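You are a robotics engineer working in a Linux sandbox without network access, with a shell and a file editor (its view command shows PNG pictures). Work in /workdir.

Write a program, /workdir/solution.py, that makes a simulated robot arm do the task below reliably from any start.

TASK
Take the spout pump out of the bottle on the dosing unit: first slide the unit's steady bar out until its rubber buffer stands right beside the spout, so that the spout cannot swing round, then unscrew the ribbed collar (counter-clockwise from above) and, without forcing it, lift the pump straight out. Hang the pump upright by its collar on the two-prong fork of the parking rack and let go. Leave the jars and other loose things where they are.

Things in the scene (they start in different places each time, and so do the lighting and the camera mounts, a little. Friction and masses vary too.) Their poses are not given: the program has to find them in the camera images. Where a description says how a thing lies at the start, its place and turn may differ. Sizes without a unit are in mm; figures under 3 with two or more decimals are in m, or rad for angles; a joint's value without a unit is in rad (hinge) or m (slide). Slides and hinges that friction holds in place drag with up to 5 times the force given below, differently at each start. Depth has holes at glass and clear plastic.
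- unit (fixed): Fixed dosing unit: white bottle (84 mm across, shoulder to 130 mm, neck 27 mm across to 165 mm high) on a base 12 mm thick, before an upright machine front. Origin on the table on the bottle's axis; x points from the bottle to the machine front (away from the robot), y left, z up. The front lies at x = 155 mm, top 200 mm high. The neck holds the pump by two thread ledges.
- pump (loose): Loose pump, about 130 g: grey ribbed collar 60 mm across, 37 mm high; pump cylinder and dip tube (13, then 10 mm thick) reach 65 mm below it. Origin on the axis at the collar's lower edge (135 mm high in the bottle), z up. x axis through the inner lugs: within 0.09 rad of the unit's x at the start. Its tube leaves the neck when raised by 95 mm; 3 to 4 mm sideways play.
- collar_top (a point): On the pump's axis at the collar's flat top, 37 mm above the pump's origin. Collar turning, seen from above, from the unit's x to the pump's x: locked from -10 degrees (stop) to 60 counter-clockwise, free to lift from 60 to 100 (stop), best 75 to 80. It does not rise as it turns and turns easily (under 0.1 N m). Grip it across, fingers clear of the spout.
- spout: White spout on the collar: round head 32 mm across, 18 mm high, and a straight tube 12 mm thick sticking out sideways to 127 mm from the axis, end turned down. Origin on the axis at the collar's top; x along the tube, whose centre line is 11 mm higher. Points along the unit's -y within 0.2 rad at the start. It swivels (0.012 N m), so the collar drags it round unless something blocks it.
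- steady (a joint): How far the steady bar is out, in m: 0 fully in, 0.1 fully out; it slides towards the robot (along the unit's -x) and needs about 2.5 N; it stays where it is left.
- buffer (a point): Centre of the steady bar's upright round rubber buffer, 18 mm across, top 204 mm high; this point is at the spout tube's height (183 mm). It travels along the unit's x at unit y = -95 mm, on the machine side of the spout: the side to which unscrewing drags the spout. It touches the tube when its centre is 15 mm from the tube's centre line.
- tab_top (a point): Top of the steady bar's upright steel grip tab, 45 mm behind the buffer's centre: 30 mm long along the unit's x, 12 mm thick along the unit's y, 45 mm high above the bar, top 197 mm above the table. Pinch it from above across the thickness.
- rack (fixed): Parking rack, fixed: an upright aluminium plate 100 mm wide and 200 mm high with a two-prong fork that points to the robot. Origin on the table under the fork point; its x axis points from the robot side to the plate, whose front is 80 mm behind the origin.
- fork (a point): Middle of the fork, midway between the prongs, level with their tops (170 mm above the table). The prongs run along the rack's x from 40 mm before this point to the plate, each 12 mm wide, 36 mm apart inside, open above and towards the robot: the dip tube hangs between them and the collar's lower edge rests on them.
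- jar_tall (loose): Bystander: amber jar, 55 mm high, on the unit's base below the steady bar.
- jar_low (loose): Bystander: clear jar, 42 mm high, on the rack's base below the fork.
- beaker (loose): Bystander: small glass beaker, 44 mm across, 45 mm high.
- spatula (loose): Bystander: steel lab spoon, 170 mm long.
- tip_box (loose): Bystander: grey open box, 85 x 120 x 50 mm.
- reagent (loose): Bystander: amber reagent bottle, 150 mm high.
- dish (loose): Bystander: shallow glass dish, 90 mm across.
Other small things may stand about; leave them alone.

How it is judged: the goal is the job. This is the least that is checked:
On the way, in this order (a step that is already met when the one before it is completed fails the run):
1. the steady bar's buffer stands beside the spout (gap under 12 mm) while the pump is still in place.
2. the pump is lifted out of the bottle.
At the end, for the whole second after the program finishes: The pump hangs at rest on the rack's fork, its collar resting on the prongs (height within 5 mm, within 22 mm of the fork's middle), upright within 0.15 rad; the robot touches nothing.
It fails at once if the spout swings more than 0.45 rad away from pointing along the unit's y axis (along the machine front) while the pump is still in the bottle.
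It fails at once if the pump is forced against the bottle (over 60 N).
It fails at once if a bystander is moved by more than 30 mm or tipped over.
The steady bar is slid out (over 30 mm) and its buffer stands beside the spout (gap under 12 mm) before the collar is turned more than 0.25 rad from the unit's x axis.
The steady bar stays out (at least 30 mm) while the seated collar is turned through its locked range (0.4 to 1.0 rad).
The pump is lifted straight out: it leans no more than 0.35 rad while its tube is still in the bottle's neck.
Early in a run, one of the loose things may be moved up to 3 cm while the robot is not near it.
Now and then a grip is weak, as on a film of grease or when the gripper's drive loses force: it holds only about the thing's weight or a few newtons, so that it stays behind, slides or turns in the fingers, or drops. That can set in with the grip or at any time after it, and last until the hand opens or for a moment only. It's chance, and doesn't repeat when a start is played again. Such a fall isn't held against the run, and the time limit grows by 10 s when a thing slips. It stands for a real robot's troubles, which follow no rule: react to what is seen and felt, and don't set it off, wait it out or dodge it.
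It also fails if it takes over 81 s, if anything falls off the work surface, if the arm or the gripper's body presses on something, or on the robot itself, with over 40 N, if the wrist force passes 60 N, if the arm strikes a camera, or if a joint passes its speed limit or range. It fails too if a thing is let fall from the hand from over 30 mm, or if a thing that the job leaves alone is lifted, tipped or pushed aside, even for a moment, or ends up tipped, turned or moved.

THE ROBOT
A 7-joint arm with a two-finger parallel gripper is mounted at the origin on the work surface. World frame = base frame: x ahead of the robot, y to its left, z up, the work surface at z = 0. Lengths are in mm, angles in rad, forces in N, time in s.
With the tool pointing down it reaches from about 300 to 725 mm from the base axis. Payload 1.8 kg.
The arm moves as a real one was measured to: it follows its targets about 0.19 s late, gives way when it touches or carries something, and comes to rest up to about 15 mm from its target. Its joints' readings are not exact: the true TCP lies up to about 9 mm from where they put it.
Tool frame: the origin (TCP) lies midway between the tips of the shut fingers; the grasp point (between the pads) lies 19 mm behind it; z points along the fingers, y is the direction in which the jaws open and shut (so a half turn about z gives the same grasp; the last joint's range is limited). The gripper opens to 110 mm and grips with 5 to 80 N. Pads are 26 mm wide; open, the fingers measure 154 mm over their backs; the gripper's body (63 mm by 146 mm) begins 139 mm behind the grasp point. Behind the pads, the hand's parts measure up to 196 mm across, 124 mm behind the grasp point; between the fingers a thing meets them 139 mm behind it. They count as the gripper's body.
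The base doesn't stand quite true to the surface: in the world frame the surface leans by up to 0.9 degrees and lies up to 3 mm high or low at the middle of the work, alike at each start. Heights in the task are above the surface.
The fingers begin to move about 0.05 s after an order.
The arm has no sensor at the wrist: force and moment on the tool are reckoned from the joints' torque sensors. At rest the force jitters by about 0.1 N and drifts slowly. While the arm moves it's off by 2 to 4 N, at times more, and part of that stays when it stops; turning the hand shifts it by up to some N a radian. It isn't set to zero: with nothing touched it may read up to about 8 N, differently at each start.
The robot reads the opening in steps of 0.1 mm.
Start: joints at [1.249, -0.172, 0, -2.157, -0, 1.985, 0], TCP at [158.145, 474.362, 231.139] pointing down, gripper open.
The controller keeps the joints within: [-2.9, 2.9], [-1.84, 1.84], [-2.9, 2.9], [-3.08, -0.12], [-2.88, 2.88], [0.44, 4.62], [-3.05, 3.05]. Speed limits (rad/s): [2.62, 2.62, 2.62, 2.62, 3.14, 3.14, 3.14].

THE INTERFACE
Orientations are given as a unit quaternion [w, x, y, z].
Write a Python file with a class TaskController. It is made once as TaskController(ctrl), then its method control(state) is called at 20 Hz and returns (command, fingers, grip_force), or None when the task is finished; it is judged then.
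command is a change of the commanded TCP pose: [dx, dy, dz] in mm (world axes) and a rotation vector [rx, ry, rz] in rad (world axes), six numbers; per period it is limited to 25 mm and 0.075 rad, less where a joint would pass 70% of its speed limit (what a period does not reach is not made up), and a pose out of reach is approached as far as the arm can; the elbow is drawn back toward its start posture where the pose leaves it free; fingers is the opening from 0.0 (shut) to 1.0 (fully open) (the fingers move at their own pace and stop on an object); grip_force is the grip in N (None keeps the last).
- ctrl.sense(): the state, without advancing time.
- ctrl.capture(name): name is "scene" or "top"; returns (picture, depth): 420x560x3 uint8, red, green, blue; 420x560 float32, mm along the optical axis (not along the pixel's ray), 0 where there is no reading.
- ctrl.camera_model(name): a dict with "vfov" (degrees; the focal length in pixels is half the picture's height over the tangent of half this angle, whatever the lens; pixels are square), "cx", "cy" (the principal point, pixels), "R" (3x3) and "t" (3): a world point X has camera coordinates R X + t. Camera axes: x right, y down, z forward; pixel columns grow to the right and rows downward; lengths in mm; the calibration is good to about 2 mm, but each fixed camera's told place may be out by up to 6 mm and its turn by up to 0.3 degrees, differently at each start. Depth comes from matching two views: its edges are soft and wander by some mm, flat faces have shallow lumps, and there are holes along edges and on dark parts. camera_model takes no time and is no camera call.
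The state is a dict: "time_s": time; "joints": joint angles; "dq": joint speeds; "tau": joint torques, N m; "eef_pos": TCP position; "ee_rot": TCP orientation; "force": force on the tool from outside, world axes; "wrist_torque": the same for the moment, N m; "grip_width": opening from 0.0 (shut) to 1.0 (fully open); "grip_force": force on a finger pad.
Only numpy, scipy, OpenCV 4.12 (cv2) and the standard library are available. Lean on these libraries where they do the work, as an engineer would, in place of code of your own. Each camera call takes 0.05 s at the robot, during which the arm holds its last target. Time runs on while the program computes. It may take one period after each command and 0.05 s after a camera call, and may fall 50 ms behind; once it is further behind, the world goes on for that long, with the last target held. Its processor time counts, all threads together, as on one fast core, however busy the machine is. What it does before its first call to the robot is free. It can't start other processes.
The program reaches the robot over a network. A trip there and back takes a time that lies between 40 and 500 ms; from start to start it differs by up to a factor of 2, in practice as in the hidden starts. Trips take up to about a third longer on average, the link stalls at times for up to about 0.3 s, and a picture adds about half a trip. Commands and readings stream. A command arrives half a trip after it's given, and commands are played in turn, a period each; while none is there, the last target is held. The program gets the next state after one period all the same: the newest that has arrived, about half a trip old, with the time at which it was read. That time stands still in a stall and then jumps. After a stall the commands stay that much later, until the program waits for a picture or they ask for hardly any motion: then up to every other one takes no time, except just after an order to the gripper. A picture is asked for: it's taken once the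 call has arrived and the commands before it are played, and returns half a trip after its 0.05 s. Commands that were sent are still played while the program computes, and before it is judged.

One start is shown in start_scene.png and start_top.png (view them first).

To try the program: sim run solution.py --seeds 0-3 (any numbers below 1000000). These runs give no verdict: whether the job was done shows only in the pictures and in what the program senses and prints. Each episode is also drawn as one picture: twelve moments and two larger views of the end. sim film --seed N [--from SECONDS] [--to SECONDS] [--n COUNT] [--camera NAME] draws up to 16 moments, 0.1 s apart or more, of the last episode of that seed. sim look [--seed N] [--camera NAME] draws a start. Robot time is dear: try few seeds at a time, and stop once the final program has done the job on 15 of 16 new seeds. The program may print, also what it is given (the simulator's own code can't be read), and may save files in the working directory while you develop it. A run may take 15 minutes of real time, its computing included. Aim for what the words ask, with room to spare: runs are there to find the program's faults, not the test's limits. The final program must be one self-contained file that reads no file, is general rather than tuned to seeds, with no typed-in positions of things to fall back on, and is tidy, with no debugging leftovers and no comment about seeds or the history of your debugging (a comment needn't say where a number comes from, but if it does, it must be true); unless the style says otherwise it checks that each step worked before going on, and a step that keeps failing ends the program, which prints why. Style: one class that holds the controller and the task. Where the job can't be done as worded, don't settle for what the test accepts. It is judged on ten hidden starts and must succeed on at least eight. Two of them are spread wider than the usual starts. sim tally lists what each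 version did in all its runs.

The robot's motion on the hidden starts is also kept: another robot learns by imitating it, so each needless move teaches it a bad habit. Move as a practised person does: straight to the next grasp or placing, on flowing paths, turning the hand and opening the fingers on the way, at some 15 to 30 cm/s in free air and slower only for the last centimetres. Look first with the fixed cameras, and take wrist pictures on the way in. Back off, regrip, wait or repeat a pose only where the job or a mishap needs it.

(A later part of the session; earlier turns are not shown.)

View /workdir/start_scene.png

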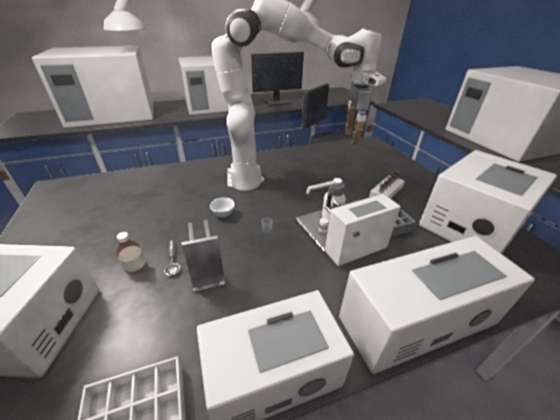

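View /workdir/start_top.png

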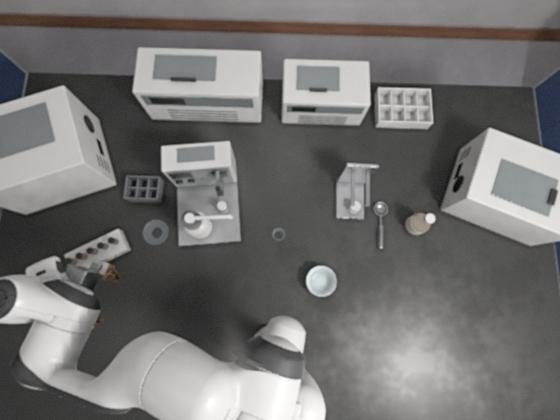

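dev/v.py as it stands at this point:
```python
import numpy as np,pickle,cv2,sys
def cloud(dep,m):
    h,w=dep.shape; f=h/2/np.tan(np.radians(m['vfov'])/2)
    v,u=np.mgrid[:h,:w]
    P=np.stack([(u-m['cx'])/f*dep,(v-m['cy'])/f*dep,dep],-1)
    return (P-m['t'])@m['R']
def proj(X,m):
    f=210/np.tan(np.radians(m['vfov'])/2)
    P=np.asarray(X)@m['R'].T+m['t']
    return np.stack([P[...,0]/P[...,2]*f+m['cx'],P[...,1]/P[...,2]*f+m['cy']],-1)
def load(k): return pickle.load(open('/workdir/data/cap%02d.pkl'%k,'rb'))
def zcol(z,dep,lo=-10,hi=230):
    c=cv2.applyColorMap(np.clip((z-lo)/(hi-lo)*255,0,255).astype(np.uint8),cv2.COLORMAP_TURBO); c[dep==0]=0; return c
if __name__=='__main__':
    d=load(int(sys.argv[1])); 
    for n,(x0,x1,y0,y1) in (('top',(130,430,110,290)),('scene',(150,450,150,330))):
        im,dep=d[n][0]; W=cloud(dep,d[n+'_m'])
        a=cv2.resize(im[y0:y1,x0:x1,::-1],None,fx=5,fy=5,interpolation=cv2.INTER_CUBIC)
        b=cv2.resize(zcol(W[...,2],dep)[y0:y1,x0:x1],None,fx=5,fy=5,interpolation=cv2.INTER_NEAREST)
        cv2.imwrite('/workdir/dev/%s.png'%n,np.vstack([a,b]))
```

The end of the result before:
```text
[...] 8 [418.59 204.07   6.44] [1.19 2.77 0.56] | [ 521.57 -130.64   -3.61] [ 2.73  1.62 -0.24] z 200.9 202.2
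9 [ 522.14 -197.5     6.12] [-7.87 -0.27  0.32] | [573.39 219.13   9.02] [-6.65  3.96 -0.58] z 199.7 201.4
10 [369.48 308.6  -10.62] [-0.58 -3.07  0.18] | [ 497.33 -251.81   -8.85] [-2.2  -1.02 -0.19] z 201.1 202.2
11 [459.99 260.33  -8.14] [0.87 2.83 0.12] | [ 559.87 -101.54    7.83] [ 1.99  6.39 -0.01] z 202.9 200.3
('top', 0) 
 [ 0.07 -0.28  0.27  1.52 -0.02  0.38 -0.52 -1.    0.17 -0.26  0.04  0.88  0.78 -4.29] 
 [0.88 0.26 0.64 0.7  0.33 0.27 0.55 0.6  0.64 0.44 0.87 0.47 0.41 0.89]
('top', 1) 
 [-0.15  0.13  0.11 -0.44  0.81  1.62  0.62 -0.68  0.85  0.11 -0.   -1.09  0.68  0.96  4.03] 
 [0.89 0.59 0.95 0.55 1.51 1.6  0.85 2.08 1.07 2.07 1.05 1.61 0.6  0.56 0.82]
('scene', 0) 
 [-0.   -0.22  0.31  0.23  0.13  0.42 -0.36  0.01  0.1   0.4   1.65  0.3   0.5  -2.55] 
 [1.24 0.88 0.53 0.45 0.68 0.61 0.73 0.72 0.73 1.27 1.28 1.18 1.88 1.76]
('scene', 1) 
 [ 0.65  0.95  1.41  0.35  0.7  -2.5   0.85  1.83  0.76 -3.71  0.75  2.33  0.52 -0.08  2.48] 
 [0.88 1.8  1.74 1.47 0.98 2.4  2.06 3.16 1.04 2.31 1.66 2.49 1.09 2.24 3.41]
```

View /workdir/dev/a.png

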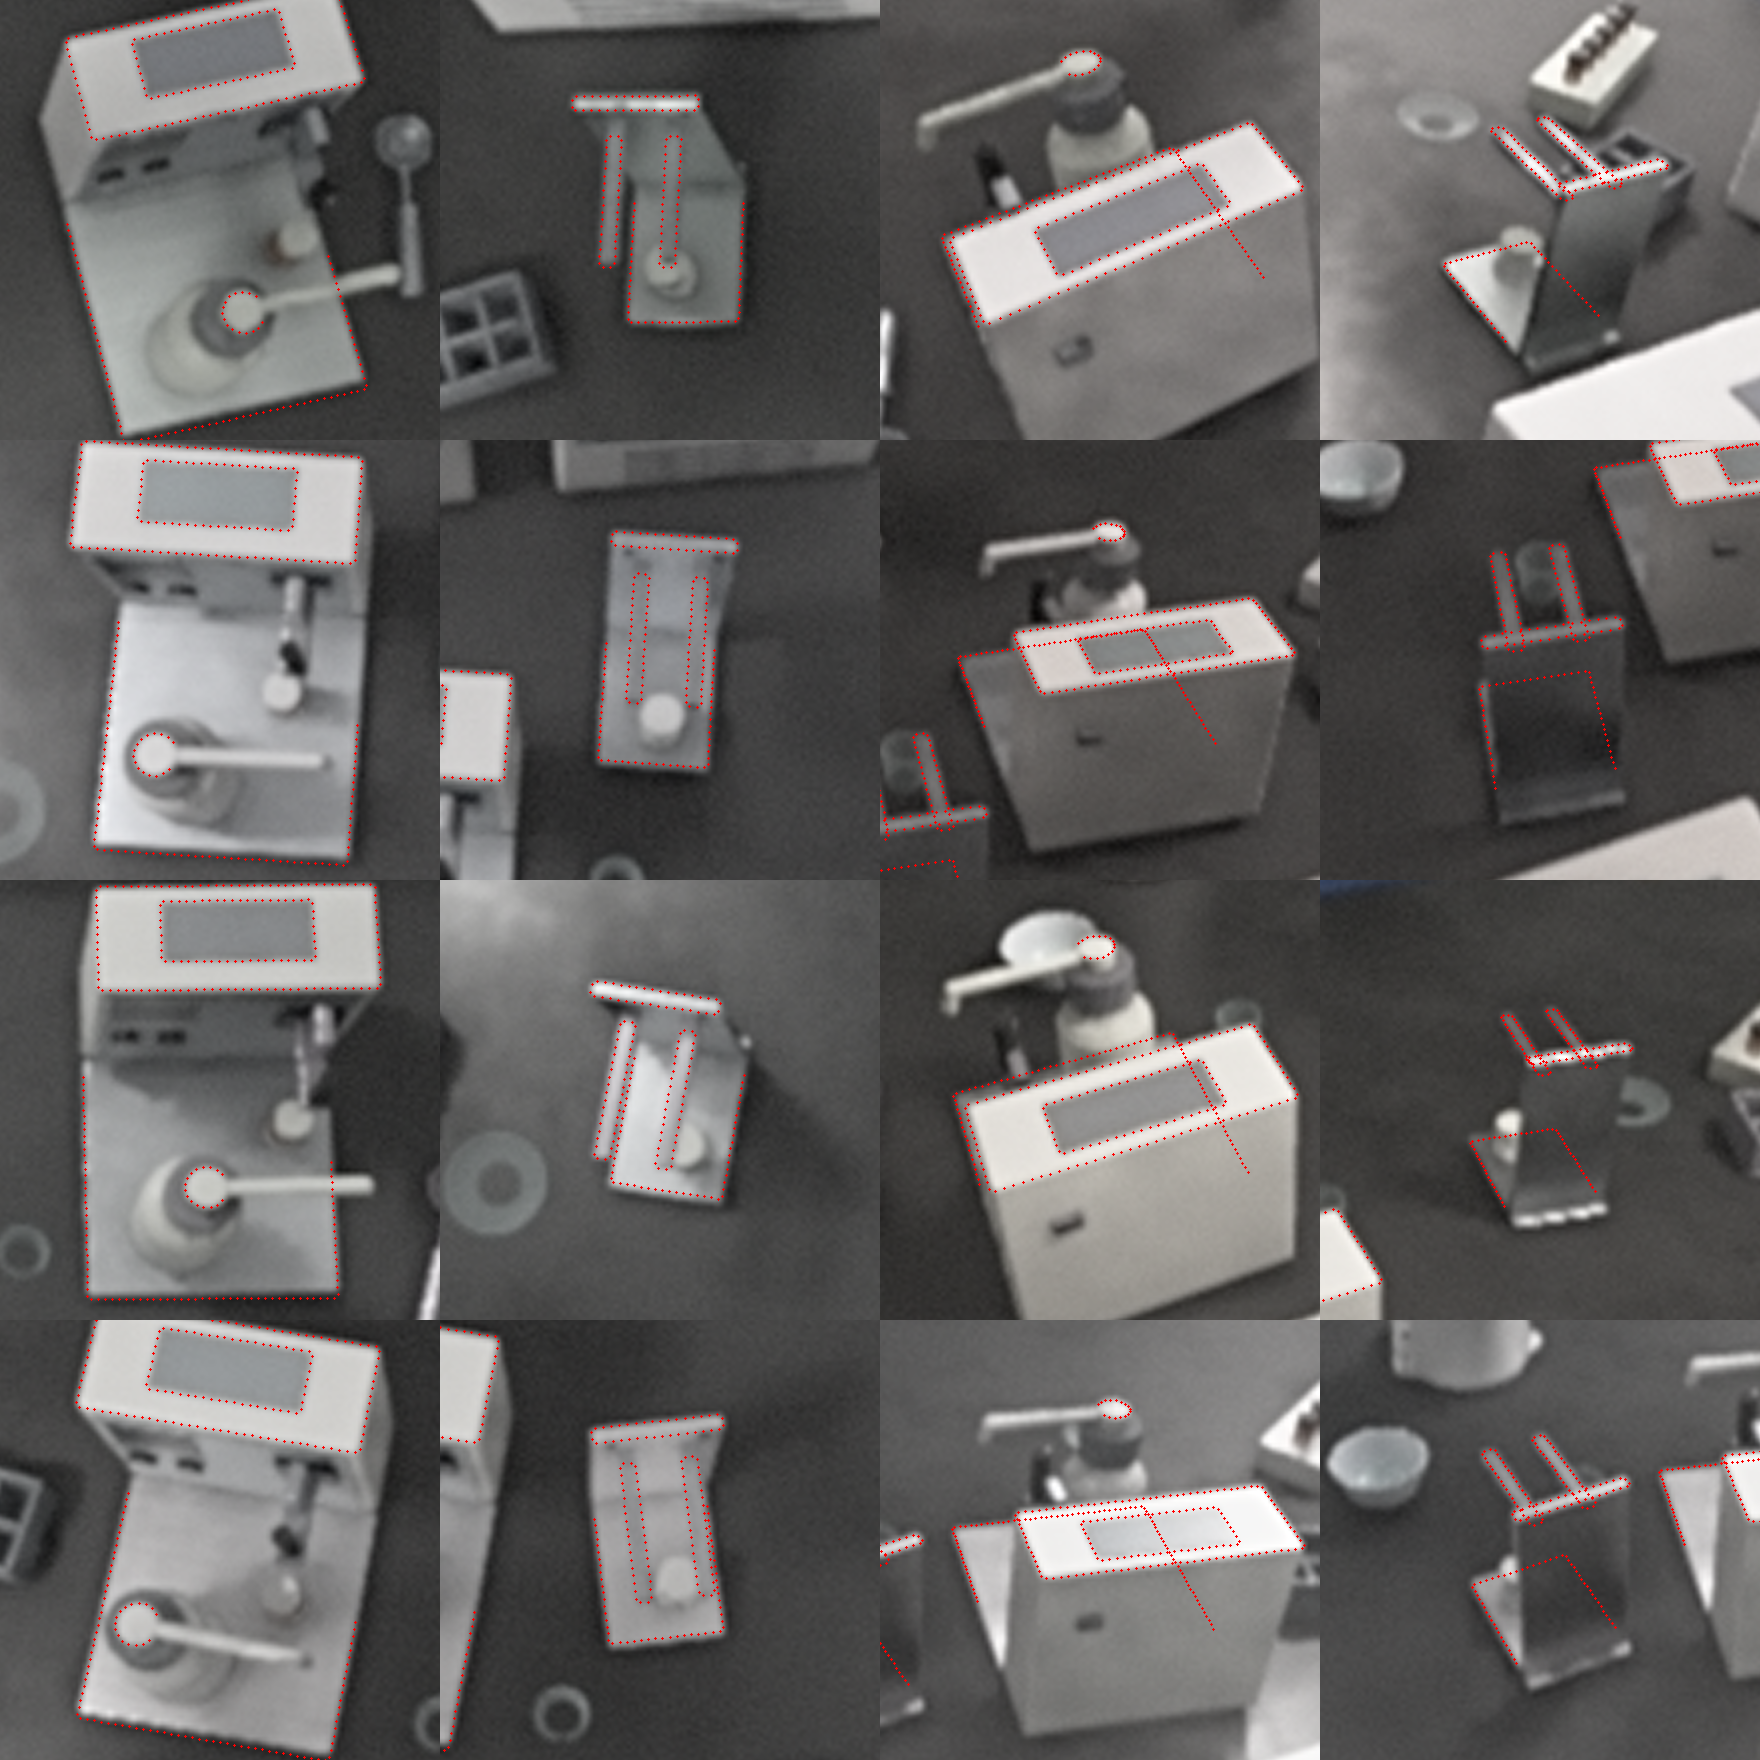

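```bash
cd /workdir; cat > dev/exp1.py <<'E'
import sys; sys.path.insert(0,'/workdir/dev')
import numpy as np, pickle, os
from scipy.spatial.transform import Rotation as Ro
from v import load
class TaskController:
    def __init__(s, ctrl):
        s.c=ctrl; s.g=s.run(); s.log=[]; s.pics=[]; s.open=1.0
        P=pickle.load(open('/workdir/data/poses2.pkl','rb'))
        s.k=[k for k in range(12) if np.allclose(load(k)['top_m']['t'],ctrl.camera_model('top')['t'])][0]
        s.P=P[s.k]
    def control(s, st):
        s.st=st
        try: c=next(s.g)
        except StopIteration:
            pickle.dump((s.log,s.pics),open('/workdir/data/exp1_%d.pkl'%s.k,'wb')); return None
        s.log.append((st,s.p.copy(),s.yaw,s.open))
        return c,s.open,20.
    def move(s,p,yaw,T):
        p0,y0=s.p.copy(),s.yaw; n=int(T*20)
        for i in range(1,n+1):
            u=i/n; u=u**3*(10-15*u+6*u*u)
            q=p0+(p-p0)*u; y=y0+(yaw-y0)*u
            d=np.r_[q-s.p,0,0,y-s.yaw]; s.p,s.yaw=q,y
            yield d
    def hold(s,T):
        for i in range(int(T*20)): yield np.zeros(6)
    def pic(s):
        a=s.c.capture('scene'); st=s.c.sense(); b=s.c.capture('top'); s.pics.append((a,b,st,len(s.log)))
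    def run(s):
        s.p=s.st['eef_pos'].copy(); q=s.st['ee_rot']; s.yaw=2*np.arctan2(q[2],q[1])
        u=(s.P['top',0]+s.P['scene',0])/2; r=s.P['top',1]
        def at(p,x,y,z): return np.array([p[0]+np.cos(p[2])*x-np.sin(p[2])*y,p[1]+np.sin(p[2])*x+np.cos(p[2])*y,z])
        s.pic()
        yield from s.move(s.p+[0,0,40],s.yaw,.5)
        s.open=.45
        yield from s.move(at(u,125,-95,250),u[2],3.5); yield from s.hold(1.5); s.pic()
        for d in ([5,0,0],[5,0,0],[-5,0,0],[-5,0,0],[0,5,0],[0,-5,0],[0,0,-5],[0,0,5]):
            yield from s.move(s.p+d,s.yaw,.3); yield from s.hold(.8)
        s.open=0
        yield from s.hold(1); s.pic()
        s.open=.8
        yield from s.move(at(u,0,0,250),u[2]+.9,1.5); yield from s.hold(1.2); s.pic()
        yield from s.move(s.p,u[2]+1.9,1.5); yield from s.hold(1.2); s.pic()
        s.open=.55
        yield from s.move(at(r,0,0,260),s.yaw,3.5); yield from s.hold(1.2); s.pic()
E
sim run dev/exp1.py --seeds 0-1; ls pics; cat > dev/e1.py <<'E'
from v import *
from scipy.spatial.transform import Rotation as Ro
np.set_printoptions(precision=1,suppress=True,linewidth=220)
ims=[]
for k in (0,1):
    log,pics=pickle.load(open('/workdir/data/exp1_%d.pkl'%k,'rb')); d=load(k)
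    if k==0:
      for i,(st,p,yaw,o) in enumerate(log):
        if i%4==0:
            R=Ro.from_quat(st['ee_rot'],scalar_first=True); e=(R*(Ro.from_euler('z',yaw)*Ro.from_euler('x',np.pi)).inv()).as_rotvec()
            print(i,'%.2f'%st['time_s'],p,st['eef_pos']-p,np.degrees(e),st['force'],'%.2f'%st['wrist_torque'][2],'%.1f %.2f'%(st['grip_width']*110,o))
    for a,b,st,i in pics:
        print(np.round(st['joints'],2).tolist(), st['eef_pos']-log[max(0,i-1)][1])
        u=proj(st['eef_pos']+[0,0,70],d['scene_m']).astype(int); u=np.maximum(u,55)
        im=cv2.resize(a[0][u[1]-55:u[1]+55,u[0]-40:u[0]+40,::-1],None,fx=4,fy=4,interpolation=cv2.INTER_CUBIC)
        cv2.circle(im,tuple(((proj(st['eef_pos'],d['scene_m'])-u+[40.5,55.5])*4).astype(int)),3,(0,255,0),-1)
        dd=a[1][u[1]-55:u[1]+55,u[0]-40:u[0]+40]; z0=(d['scene_m']['R']@st['eef_pos']+d['scene_m']['t'])[2]
        ims.append(np.vstack([im,cv2.resize(zcol(dd-z0,dd,-180,60),None,fx=4,fy=4,interpolation=0)]))
cv2.imwrite('/workdir/dev/a.png',np.vstack([np.hstack(ims[:6]),np.hstack(ims[6:])]))
E
python3 dev/e1.py
```

View /workdir/dev/a.png

```text
seed 0: ran (31.37 s, 0.35 s of it while the program computed)
  peaks (forces smoothed over 0.04 s; joint_speed as a share of its limit): {'wrist_N': 1.22, 'joint_speed': 0.38}
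seed 1: ran (29.89 s, 0.38 s of it while the program computed)
  peaks (forces smoothed over 0.04 s; joint_speed as a share of its limit): {'wrist_N': 1.11, 'joint_speed': 0.38}
seed 0 drawn, picture: /workdir/pics/film_14_0.png
seed 1 drawn, picture: /workdir/pics/film_14_1.png
2 run
film_14_0.png
film_14_1.png
0 0.25 [158.7 474.8 232.3] [ 0.   0.  -0.3] [ 0.1 -0.  -0. ] [-0.2 -3.5 -1.2] -0.15 109.9 1.00
4 0.92 [158.7 474.8 252. ] [  0.   0. -20.] [ 0.1 -0.  -0. ] [-0.2 -3.4 -1. ] -0.14 109.9 1.00
8 1.12 [158.7 474.8 271.6] [  0.3   1.  -38.5] [ 0.2 -0.1 -0. ] [ 0.4 -3.6 -2.4] -0.20 109.9 1.00
12 1.32 [159.  474.2 272. ] [  1.    4.5 -22.6] [ 0.4 -0.1  0. ] [ 0.1 -2.5 -0.8] -0.13 109.9 0.45
16 1.52 [161.9 467.8 271.8] [-1.1 13.1 -3.1] [ 1.  -0.3  0.5] [ 0.3 -3.3 -0.4] -0.19 74.6 0.45
20 1.72 [170.  450.1 271.3] [-8.8 30.  -0.6] [ 1.  -0.3  1.8] [ 0.7 -2.5 -1.4] -0.18 49.9 0.45
24 1.92 [184.6 418.2 270.5] [-19.4  57.8  -0.2] [ 0.7 -0.2  3.6] [-0.8 -2.6 -0.5] -0.12 49.5 0.45
28 2.12 [206.2 371.  269.2] [-30.8  89.    0. ] [0.5 0.1 5.4] [-0.3 -2.5 -1.4] -0.16 49.5 0.45
32 2.32 [234.4 309.5 267.5] [-41.7 117.7   1.3] [0.3 0.4 6.9] [-1.8 -1.1 -1.3] -0.00 49.5 0.45
36 2.52 [268.  236.  265.5] [-49.3 140.8   3.5] [0.  0.5 8.6] [-0.9 -1.6 -0.8] -0.10 49.5 0.45
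40 2.72 [305.6 153.9 263.3] [-54.3 156.3   5.3] [-0.2  0.5  9.9] [-1.  -1.  -2.3] -0.04 49.5 0.45
44 2.92 [345.3  67.3 261. ] [-57.4 163.5   6.4] [-0.1  0.5 10.7] [-1.6 -3.1 -2.4] -0.15 49.5 0.45
48 3.12 [384.9 -19.2 258.7] [-59.1 163.6   6.6] [ 0.3  0.1 11. ] [-0.  -2.1 -1. ] -0.15 49.5 0.45
52 3.31 [ 422.5 -101.3  256.4] [-66.7 159.5   4.4] [ 0.7  0.1 11.1] [-2.3 -2.2 -1.5] -0.07 49.5 0.45
56 3.52 [ 456.1 -174.8  254.5] [-71.5 146.5   4.7] [ 1.7 -0.5 10.1] [-2.2 -1.6 -1.2] -0.05 49.5 0.45
60 3.72 [ 484.3 -236.3  252.8] [-65.8 127.3   6.2] [ 1.3 -1.4  9. ] [-3.3 -3.1 -1.3] -0.14 49.5 0.45
64 3.92 [ 505.9 -283.5  251.5] [-57.6 105.1   6.2] [ 1.3 -1.5  7.2] [-2.9 -3.1 -1.5] -0.20 49.5 0.45
68 4.12 [ 520.6 -315.5  250.7] [-45.5  79.8   7. ] [ 1.2 -1.4  5. ] [-3.3 -4.1 -0.8] -0.27 49.5 0.45
72 4.32 [ 528.6 -333.2  250.2] [-26.7  48.9   6.5] [ 0.1 -1.7  2.9] [-4.1 -3.  -0.8] -0.21 49.5 0.45
76 4.52 [ 531.6 -339.5  250. ] [-12.6  21.    2.3] [-0.9 -1.3  1.2] [-4.  -3.1 -1.6] -0.24 49.5 0.45
80 4.71 [ 531.8 -340.1  250. ] [-4.3  4.2 -1.3] [-1.3 -0.7  0.1] [-4.  -2.2 -2. ] -0.17 49.5 0.45
84 4.92 [ 531.8 -340.1  250. ] [ 0.1 -2.7 -2.7] [-1.3 -0.5 -0.2] [-4.4 -3.1 -0.2] -0.28 49.5 0.45
88 5.11 [ 531.8 -340.1  250. ] [ 3.  -2.1 -2.6] [-0.9 -0.7 -0.1] [-4.6 -2.9  0.3] -0.28 49.5 0.45
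92 5.32 [ 531.8 -340.1  250. ] [ 5.6 -0.8 -3.5] [-0.4 -1.   0.1] [-4.5 -2.1  0.6] -0.21 49.5 0.45
96 5.52 [ 531.8 -340.1  250. ] [ 7.1 -0.2 -4.6] [-0.1 -1.1  0.3] [-4.8 -3.3  0.5] -0.31 49.5 0.45
100 5.72 [ 531.8 -340.1  250. ] [ 7.7 -0.7 -5.4] [-0.  -1.1  0.6] [-5.5 -3.2  0.2] -0.31 49.5 0.45
104 5.92 [ 531.8 -340.1  250. ] [ 8.2 -1.2 -6. ] [-0.  -1.1  0.7] [-5.6 -3.2  0.4] -0.30 49.5 0.45
108 6.12 [ 531.8 -340.1  250. ] [ 8.5 -1.4 -6.3] [ 0.  -1.   0.7] [-5.8 -3.1  0.3] -0.31 49.5 0.45
112 6.78 [ 534.3 -340.1  250. ] [ 6.  -1.2 -5.7] [ 0.1 -1.1  0.7] [-5.5 -2.8 -0. ] -0.27 49.5 0.45
116 6.98 [ 536.8 -340.1  250. ] [ 3.7 -1.  -5.7] [ 0.1 -1.1  0.7] [-5.  -2.7 -0.1] -0.26 49.5 0.45
120 7.18 [ 536.8 -340.1  250. ] [ 6.   0.2 -4.7] [ 0.1 -1.2  0.7] [-5.8 -3.5 -1.2] -0.34 49.5 0.45
124 7.38 [ 536.8 -340.1  250. ] [ 7.6  0.9 -3.9] [ 0.1 -1.3  0.7] [-5.6 -4.  -0.5] -0.39 49.5 0.45
128 7.58 [ 536.8 -340.1  250. ] [ 7.6  0.5 -4.1] [ 0.1 -1.3  0.7] [-6.  -3.8 -0.4] -0.34 49.5 0.45
132 7.78 [ 537.  -340.1  250. ] [ 7.5  0.2 -4.4] [ 0.1 -1.3  0.7] [-5.2 -3.8 -0.2] -0.34 49.5 0.45
136 7.98 [ 541.7 -340.1  250. ] [ 3.   0.2 -4.6] [ 0.1 -1.3  0.7] [-4.9 -4.   0. ] -0.37 49.5 0.45
140 8.18 [ 541.8 -340.1  250. ] [ 3.6  0.6 -4.2] [ 0.1 -1.3  0.7] [-4.5 -4.   0.1] -0.36 49.5 0.45
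144 8.38 [ 541.8 -340.1  250. ] [ 5.6  2.1 -2.4] [ 0.1 -1.4  0.7] [-5.  -4.  -0.3] -0.38 49.5 0.45
148 8.58 [ 541.8 -340.1  250. ] [ 6.1  2.3 -2. ] [ 0.1 -1.4  0.8] [-5.4 -3.9 -0.8] -0.37 49.5 0.45
152 8.78 [ 541.8 -340.1  250. ] [ 5.9  1.9 -2.3] [ 0.2 -1.4  0.7] [-5.3 -3.3 -0.7] -0.31 49.5 0.45
156 8.98 [ 539.3 -340.1  250. ] [ 8.4  1.9 -2.4] [ 0.2 -1.4  0.7] [-5.5 -3.3 -0.5] -0.32 49.5 0.45
160 9.18 [ 536.8 -340.1  250. ] [10.9  1.8 -2.5] [ 0.2 -1.4  0.7] [-5.1 -3.6 -0.3] -0.34 49.5 0.45
164 9.38 [ 536.8 -340.1  250. ] [ 9.9  0.3 -2.7] [ 0.1 -1.3  0.7] [-5.1 -2.7 -0.7] -0.26 49.5 0.45
168 9.58 [ 536.8 -340.1  250. ] [ 9.1 -0.9 -2.9] [ 0.1 -1.3  0.6] [-4.3 -2.6 -0.5] -0.24 49.5 0.45
172 9.78 [ 536.8 -340.1  250. ] [ 9.2 -0.7 -3. ] [ 0.1 -1.3  0.7] [-4.4 -2.7 -0.2] -0.26 49.5 0.45
176 9.98 [ 536.7 -340.1  250. ] [ 9.4 -0.5 -3.2] [ 0.1 -1.3  0.7] [-4.9 -2.8 -0.4] -0.28 49.5 0.45
180 10.18 [ 532.  -340.1  250. ] [14.  -0.5 -3.3] [ 0.2 -1.3  0.7] [-4.5 -3.  -0.2] -0.29 49.5 0.45
184 10.38 [ 531.8 -340.1  250. ] [13.9 -1.  -3.4] [ 0.1 -1.3  0.7] [-4.3 -2.9 -0.1] -0.27 49.5 0.45
188 10.57 [ 531.8 -340.1  250. ] [12.7 -2.8 -3.3] [ 0.1 -1.2  0.6] [-3.6 -2.2 -0.5] -0.20 49.5 0.45
192 10.78 [ 531.8 -340.1  250. ] [12.4 -3.2 -3.2] [ 0.1 -1.3  0.6] [-3.1 -2.3 -0.8] -0.23 49.5 0.45
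196 10.98 [ 531.8 -340.1  250. ] [12.6 -2.9 -3.1] [ 0.1 -1.3  0.7] [-2.9 -2.4 -0.9] -0.21 49.5 0.45
200 11.18 [ 531.8 -337.6  250. ] [12.6 -5.3 -3.2] [ 0.1 -1.3  0.7] [-2.7 -2.3 -1.1] -0.21 49.5 0.45
204 11.38 [ 531.8 -335.1  250. ] [12.6 -7.8 -3.1] [ 0.1 -1.3  0.7] [-2.6 -2.5 -1. ] -0.22 49.5 0.45
208 11.57 [ 531.8 -335.1  250. ] [13.5 -5.7 -2.7] [ 0.2 -1.3  0.7] [-2.8 -3.6 -1.6] -0.31 49.5 0.45
212 11.78 [ 531.8 -335.1  250. ] [14.2 -3.  -2.2] [ 0.2 -1.3  0.7] [-3.8 -4.2 -2.4] -0.37 49.5 0.45
216 11.98 [ 531.8 -335.1  250. ] [13.8 -3.2 -2.1] [ 0.2 -1.3  0.7] [-3.6 -4.6 -2.1] -0.41 49.5 0.45
220 12.18 [ 531.8 -335.3  250. ] [13.5 -3.3 -2.2] [ 0.2 -1.3  0.7] [-3.5 -4.7 -2. ] -0.42 49.5 0.45
224 12.38 [ 531.8 -340.   250. ] [13.5  1.5 -2.3] [ 0.2 -1.3  0.7] [-3.6 -4.8 -1.8] -0.41 49.5 0.45
228 12.58 [ 531.8 -340.1  250. ] [13.2  1.1 -2.3] [ 0.2 -1.2  0.7] [-3.6 -3.5 -1.1] -0.33 49.5 0.45
232 12.78 [ 531.8 -340.1  250. ] [11.5 -1.6 -2.3] [ 0.2 -1.2  0.4] [-4.8 -2.7 -0.6] -0.26 49.5 0.45
236 12.97 [ 531.8 -340.1  250. ] [11.1 -2.2 -2.3] [ 0.2 -1.2  0.3] [-3.9 -2.8 -0.9] -0.25 49.5 0.45
240 13.18 [ 531.8 -340.1  250. ] [11.4 -1.7 -2.3] [ 0.2 -1.2  0.4] [-4.3 -3.2 -0.8] -0.30 49.5 0.45
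244 13.38 [ 531.8 -340.1  247.5] [11.4 -1.7  0.2] [ 0.2 -1.2  0.4] [-4.2 -3.  -0.4] -0.29 49.5 0.45
248 13.58 [ 531.8 -340.1  245. ] [11.4 -1.7  2.7] [ 0.2 -1.2  0.4] [-4.3 -3.1 -0.4] -0.29 49.5 0.45
252 13.78 [ 531.8 -340.1  245. ] [10.7 -1.3  1.6] [ 0.3 -1.1  0.4] [-3.6 -2.8 -1.5] -0.27 49.5 0.45
256 13.98 [ 531.8 -340.1  245. ] [ 9.5 -0.6 -0.2] [ 0.4 -1.   0.5] [-3.9 -2.5 -1.5] -0.24 49.5 0.45
260 14.18 [ 531.8 -340.1  245. ] [ 9.5 -0.6 -0.3] [ 0.4 -1.   0.5] [-3.6 -2.6 -1.3] -0.25 49.5 0.45
264 14.38 [ 531.8 -340.1  245.2] [ 9.5 -0.6 -0.5] [ 0.4 -1.   0.5] [-3.9 -2.6 -1.4] -0.23 49.5 0.45
268 14.58 [ 531.8 -340.1  249.8] [ 9.5 -0.6 -5.1] [ 0.4 -1.   0.5] [-4.  -2.4 -1.4] -0.23 49.5 0.45
272 14.78 [ 531.8 -340.1  250. ] [ 9.5 -0.5 -5.3] [ 0.4 -1.   0.5] [-3.8 -2.5 -1.3] -0.23 49.5 0.45
276 14.98 [ 531.8 -340.1  250. ] [ 9.6 -0.5 -4.7] [ 0.4 -1.   0.5] [-4.1 -2.4 -1.5] -0.25 49.5 0.45
280 15.18 [ 531.8 -340.1  250. ] [ 9.7 -0.6 -4. ] [ 0.3 -1.1  0.5] [-4.4 -3.3 -1.3] -0.30 49.5 0.45
284 15.38 [ 531.8 -340.1  250. ] [ 9.7 -0.6 -4. ] [ 0.3 -1.1  0.5] [-4.2 -3.3 -1.6] -0.30 49.5 0.45
288 15.53 [ 531.8 -340.1  250. ] [ 9.7 -0.6 -4. ] [ 0.3 -1.1  0.5] [-4.3 -3.3 -1.7] -0.31 49.5 0.00
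292 15.78 [ 531.8 -340.1  250. ] [ 9.7 -0.6 -4. ] [ 0.3 -1.1  0.5] [-4.6 -3.4 -1.8] -0.31 38.0 0.00
296 15.98 [ 531.8 -340.1  250. ] [ 9.7 -0.6 -4. ] [ 0.3 -1.1  0.6] [-4.6 -3.3 -1.7] -0.30 0.8 0.00
300 16.18 [ 531.8 -340.1  250. ] [ 9.7 -0.6 -4. ] [ 0.3 -1.1  0.6] [-4.6 -3.3 -1.6] -0.32 0.4 0.00
304 16.38 [ 531.8 -340.1  250. ] [ 9.7 -0.6 -4. ] [ 0.3 -1.1  0.6] [-4.6 -3.4 -1.7] -0.32 0.4 0.00
308 17.06 [ 530.6 -339.5  250. ] [10.9 -1.2 -4. ] [ 0.3 -1.1  0.1] [-4.8 -3.5 -1.4] -0.32 0.4 0.80
312 17.26 [ 519.7 -334.   250. ] [21.8 -6.7 -4. ] [ 0.4 -1.1 -3.9] [-4.9 -3.5 -1.5] -0.31 39.1 0.80
316 17.46 [ 495.2 -321.5  250. ] [ 46.  -19.1  -3.4] [  0.4  -1.  -12.6] [-3.8 -3.4 -1.1] -0.29 86.7 0.80
320 17.66 [ 461.9 -304.6  250. ] [ 69.5 -30.8  -3.1] [  0.6  -0.5 -20.5] [-3.2 -3.9 -1.8] -0.32 88.0 0.80
324 17.86 [ 428.5 -287.6  250. ] [ 76.2 -34.9  -2. ] [  1.1   0.4 -23.6] [-1.2 -3.9 -0.7] -0.29 88.0 0.80
328 18.06 [ 404.  -275.2  250. ] [ 66.4 -30.2   0.6] [  1.3   0.9 -20.7] [-0.3 -5.  -1.4] -0.37 88.0 0.80
332 18.26 [ 393.1 -269.6  250. ] [ 43.6 -16.8   2. ] [  1.5   1.  -13.1] [ 0.5 -4.3 -1.5] -0.35 88.0 0.80
336 18.46 [ 391.9 -269.   250. ] [18.9 -3.1  2.2] [ 1.5  0.9 -5.4] [-1.2 -4.4 -1.6] -0.26 88.0 0.80
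340 18.66 [ 391.9 -269.   250. ] [6.4 3.4 1.8] [ 1.4  0.6 -1.8] [ 1.  -4.  -0.7] -0.35 88.0 0.80
344 18.86 [ 391.9 -269.   250. ] [4.4 4.7 0.9] [ 1.4  0.5 -1. ] [ 1.1 -4.7 -1.2] -0.35 88.0 0.80
348 19.06 [ 391.9 -269.   250. ] [4.4 4.7 0.3] [ 1.4  0.5 -0.8] [ 1.1 -5.2 -1.1] -0.38 88.0 0.80
352 19.26 [ 391.9 -269.   250. ] [4.4 4.7 0.3] [ 1.3  0.5 -0.8] [ 1.  -5.5 -1. ] -0.38 88.0 0.80
356 19.46 [ 391.9 -269.   250. ] [4.4 4.7 0.3] [ 1.3  0.5 -0.8] [ 1.3 -5.3 -1. ] -0.40 88.0 0.80
360 19.66 [ 391.9 -269.   250. ] [4.4 4.7 0.3] [ 1.3  0.5 -0.8] [ 1.  -5.4 -0.9] -0.38 88.0 0.80
364 20.32 [ 391.9 -269.   250. ] [4.4 4.7 0.3] [ 1.3  0.5 -2.8] [ 1.  -5.4 -1. ] -0.38 88.0 0.80
368 20.52 [ 391.9 -269.   250. ] [4.4 4.7 0.3] [ 1.3  0.6 -9.7] [ 1.3 -5.5 -0.6] -0.40 88.0 0.80
372 20.73 [ 391.9 -269.   250. ] [4.4 4.7 0.3] [  1.3   0.7 -18.8] [-0.2 -5.2  0.6] -0.29 88.0 0.80
376 20.93 [ 391.9 -269.   250. ] [3.9 3.9 0.3] [  1.2   0.8 -24.8] [ 0.5 -2.3 -0.7] -0.15 88.0 0.80
380 21.12 [ 391.9 -269.   250. ] [3.1 2.8 0.3] [  1.1   0.8 -24.8] [ 1.4 -2.8 -1.3] -0.22 88.0 0.80
384 21.32 [ 391.9 -269.   250. ] [3.  2.7 0.2] [  1.2   0.8 -18.7] [ 2.3 -1.  -0.2] -0.21 88.0 0.80
388 21.52 [ 391.9 -269.   250. ] [3.  2.8 0.1] [ 1.2  0.7 -9.6] [ 3.3 -0.  -0.4] -0.28 88.0 0.80
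392 21.73 [ 391.9 -269.   250. ] [ 3.   2.8 -0. ] [ 1.3  0.6 -3.3] [ 1.8  0.1 -1. ] -0.17 88.0 0.80
396 21.93 [ 391.9 -269.   250. ] [ 3.   2.8 -0.1] [ 1.3  0.6 -1.4] [ 2.1  0.5 -0.5] -0.18 88.0 0.80
400 22.12 [ 391.9 -269.   250. ] [ 3.   2.9 -0.1] [ 1.3  0.6 -1. ] [ 2.3  0.3 -0.9] -0.20 88.0 0.80
404 22.32 [ 391.9 -269.   250. ] [ 3.   2.8 -0.1] [ 1.3  0.6 -0.9] [ 2.4  0.4 -1. ] -0.21 88.0 0.80
408 22.52 [ 391.9 -269.   250. ] [ 3.   2.9 -0.1] [ 1.3  0.6 -0.9] [ 2.3  0.2 -0.6] -0.21 88.0 0.80
412 22.72 [ 391.9 -269.   250. ] [ 3.1  2.9 -0.1] [ 1.3  0.6 -0.8] [ 2.2  0.5 -0.8] -0.21 88.0 0.80
416 23.40 [ 392.  -268.6  250. ] [ 3.2  2.9 -0. ] [ 1.2  0.7 -0.7] [ 2.6  0.7 -0.2] -0.22 88.0 0.55
420 23.60 [ 393.3 -264.   250.1] [ 1.9 -1.7 -0.1] [ 1.2  0.7 -0.7] [ 2.6  0.8 -0. ] -0.24 64.4 0.55
424 23.80 [ 396.9 -251.3  250.3] [ -1.5 -13.7  -0.4] [ 1.2  0.7 -0.7] [ 2.6  0.1 -0.5] -0.23 60.6 0.55
428 24.00 [ 403.5 -228.4  250.7] [ -6.3 -32.5  -1.4] [ 1.1  0.8 -0.1] [ 2.1 -0.1 -1.1] -0.18 60.5 0.55
432 24.20 [ 413.1 -194.6  251.3] [-12.8 -55.6  -2.2] [0.8 1.1 0.6] [ 1.8 -0.7 -1.1] -0.15 60.5 0.55
436 24.40 [ 425.7 -150.5  252. ] [-19.  -78.7  -2.4] [0.3 1.3 0.8] [ 1.4 -0.3 -2.3] -0.12 60.5 0.55
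440 24.60 [440.8 -97.8 252.9] [-22.4 -95.4  -2.5] [0.1 1.2 1. ] [ 2.4 -1.5 -1.4] -0.19 60.5 0.55
444 24.80 [457.6 -38.9 253.9] [ -24.8 -107.    -2.5] [-0.   1.1  1.1] [ 1.6 -1.  -0.9] -0.11 60.5 0.55
448 25.00 [475.3  23.2 255. ] [ -28.1 -113.6   -3. ] [-0.1  0.9  1.1] [ 2.8 -0.1 -0.7] -0.22 60.5 0.55
452 25.20 [493.   85.2 256.1] [ -36.2 -115.5   -4.5] [-0.4  0.9  1.1] [ 1.4  0.2 -0.3] -0.13 60.5 0.55
456 25.40 [509.8 144.1 257.1] [ -40.5 -113.9   -1.7] [-0.9  0.4  1.1] [ 1.2 -1.1 -0.3] -0.09 60.5 0.55
460 25.59 [524.9 196.8 258. ] [ -40.5 -106.8   -0.3] [-0.5  0.   0.9] [ 2.   0.1 -0.4] -0.18 60.5 0.55
464 25.80 [537.5 240.9 258.7] [-36.2 -88.   -0.1] [ 0.4 -0.2  0.7] [ 1.6  0.1 -1.2] -0.13 60.5 0.55
468 26.00 [547.1 274.7 259.3] [-28.3 -70.2  -0.4] [ 0.8 -0.7  0.7] [ 2.1 -1.1 -0.5] -0.13 60.5 0.55
472 26.19 [553.7 297.6 259.7] [-20.2 -51.3  -1.2] [ 1.1 -1.   0.7] [ 2.5  0.5 -1.7] -0.20 60.5 0.55
476 26.40 [557.3 310.3 259.9] [-14.1 -29.   -1.5] [ 1.3 -0.8  0.8] [ 1.5 -0.5 -1.9] -0.08 60.5 0.55
480 26.60 [558.6 314.9 260. ] [ -8.3 -11.8  -1.6] [ 1.4 -0.5  0.7] [ 2.3  0.3 -0.8] -0.18 60.5 0.55
484 26.80 [558.7 315.3 260. ] [-3.5 -0.9 -2. ] [ 1.5 -0.4  0.7] [ 2.  -1.3 -0.3] -0.13 60.5 0.55
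488 27.00 [558.7 315.3 260. ] [-0.5  2.4 -2.2] [ 1.4 -0.4  0.7] [ 1.6 -0.3 -2.2] -0.10 60.5 0.55
492 27.20 [558.7 315.3 260. ] [ 1.2  1.4 -2. ] [ 1.1 -0.5  0.5] [ 1.7 -0.8 -1.8] -0.13 60.5 0.55
496 27.40 [558.7 315.3 260. ] [ 2.4  0.4 -2. ] [ 0.8 -0.7  0.4] [ 1.5  0.5 -2.3] -0.13 60.5 0.55
500 27.60 [558.7 315.3 260. ] [ 3.3 -0.5 -2.3] [ 0.5 -0.8  0.4] [ 1.1  0.2 -1.6] -0.10 60.5 0.55
504 27.80 [558.7 315.3 260. ] [ 4.2 -1.4 -2.6] [ 0.3 -1.   0.3] [ 1.4  0.9 -0.7] -0.13 60.5 0.55
[1.25, -0.17, -0.0, -2.16, 0.0, 1.99, 0.0] [ 0.   0.  -0.3]
[-0.25, 0.25, -0.36, -1.62, 0.1, 1.87, -0.82] [ 8.6 -1.2 -6. ]
[-0.55, 0.24, -0.02, -1.61, 0.02, 1.86, -0.77] [ 9.7 -0.6 -4. ]
[-0.58, -0.23, -0.02, -2.17, 0.01, 1.91, -1.67] [4.4 4.7 0.3]
[-0.53, -0.23, -0.07, -2.17, -0.0, 1.91, -2.66] [ 3.4  3.5 -0. ]
[0.32, 0.26, 0.22, -1.57, -0.07, 1.84, -1.53] [ 5.4 -2.6 -2.9]
Traceback (most recent call last):
  File "/workdir/dev/e1.py", line 6, in <module>
    log,pics=pickle.load(open('/workdir/data/exp1_%d.pkl'%k,'rb')); d=load(k)
                         ~~~~^^^^^^^^^^^^^^^^^^^^^^^^^^^^^^^^^^^^
FileNotFoundError: [Errno 2] No such file or directory: '/workdir/data/exp1_1.pkl'
```

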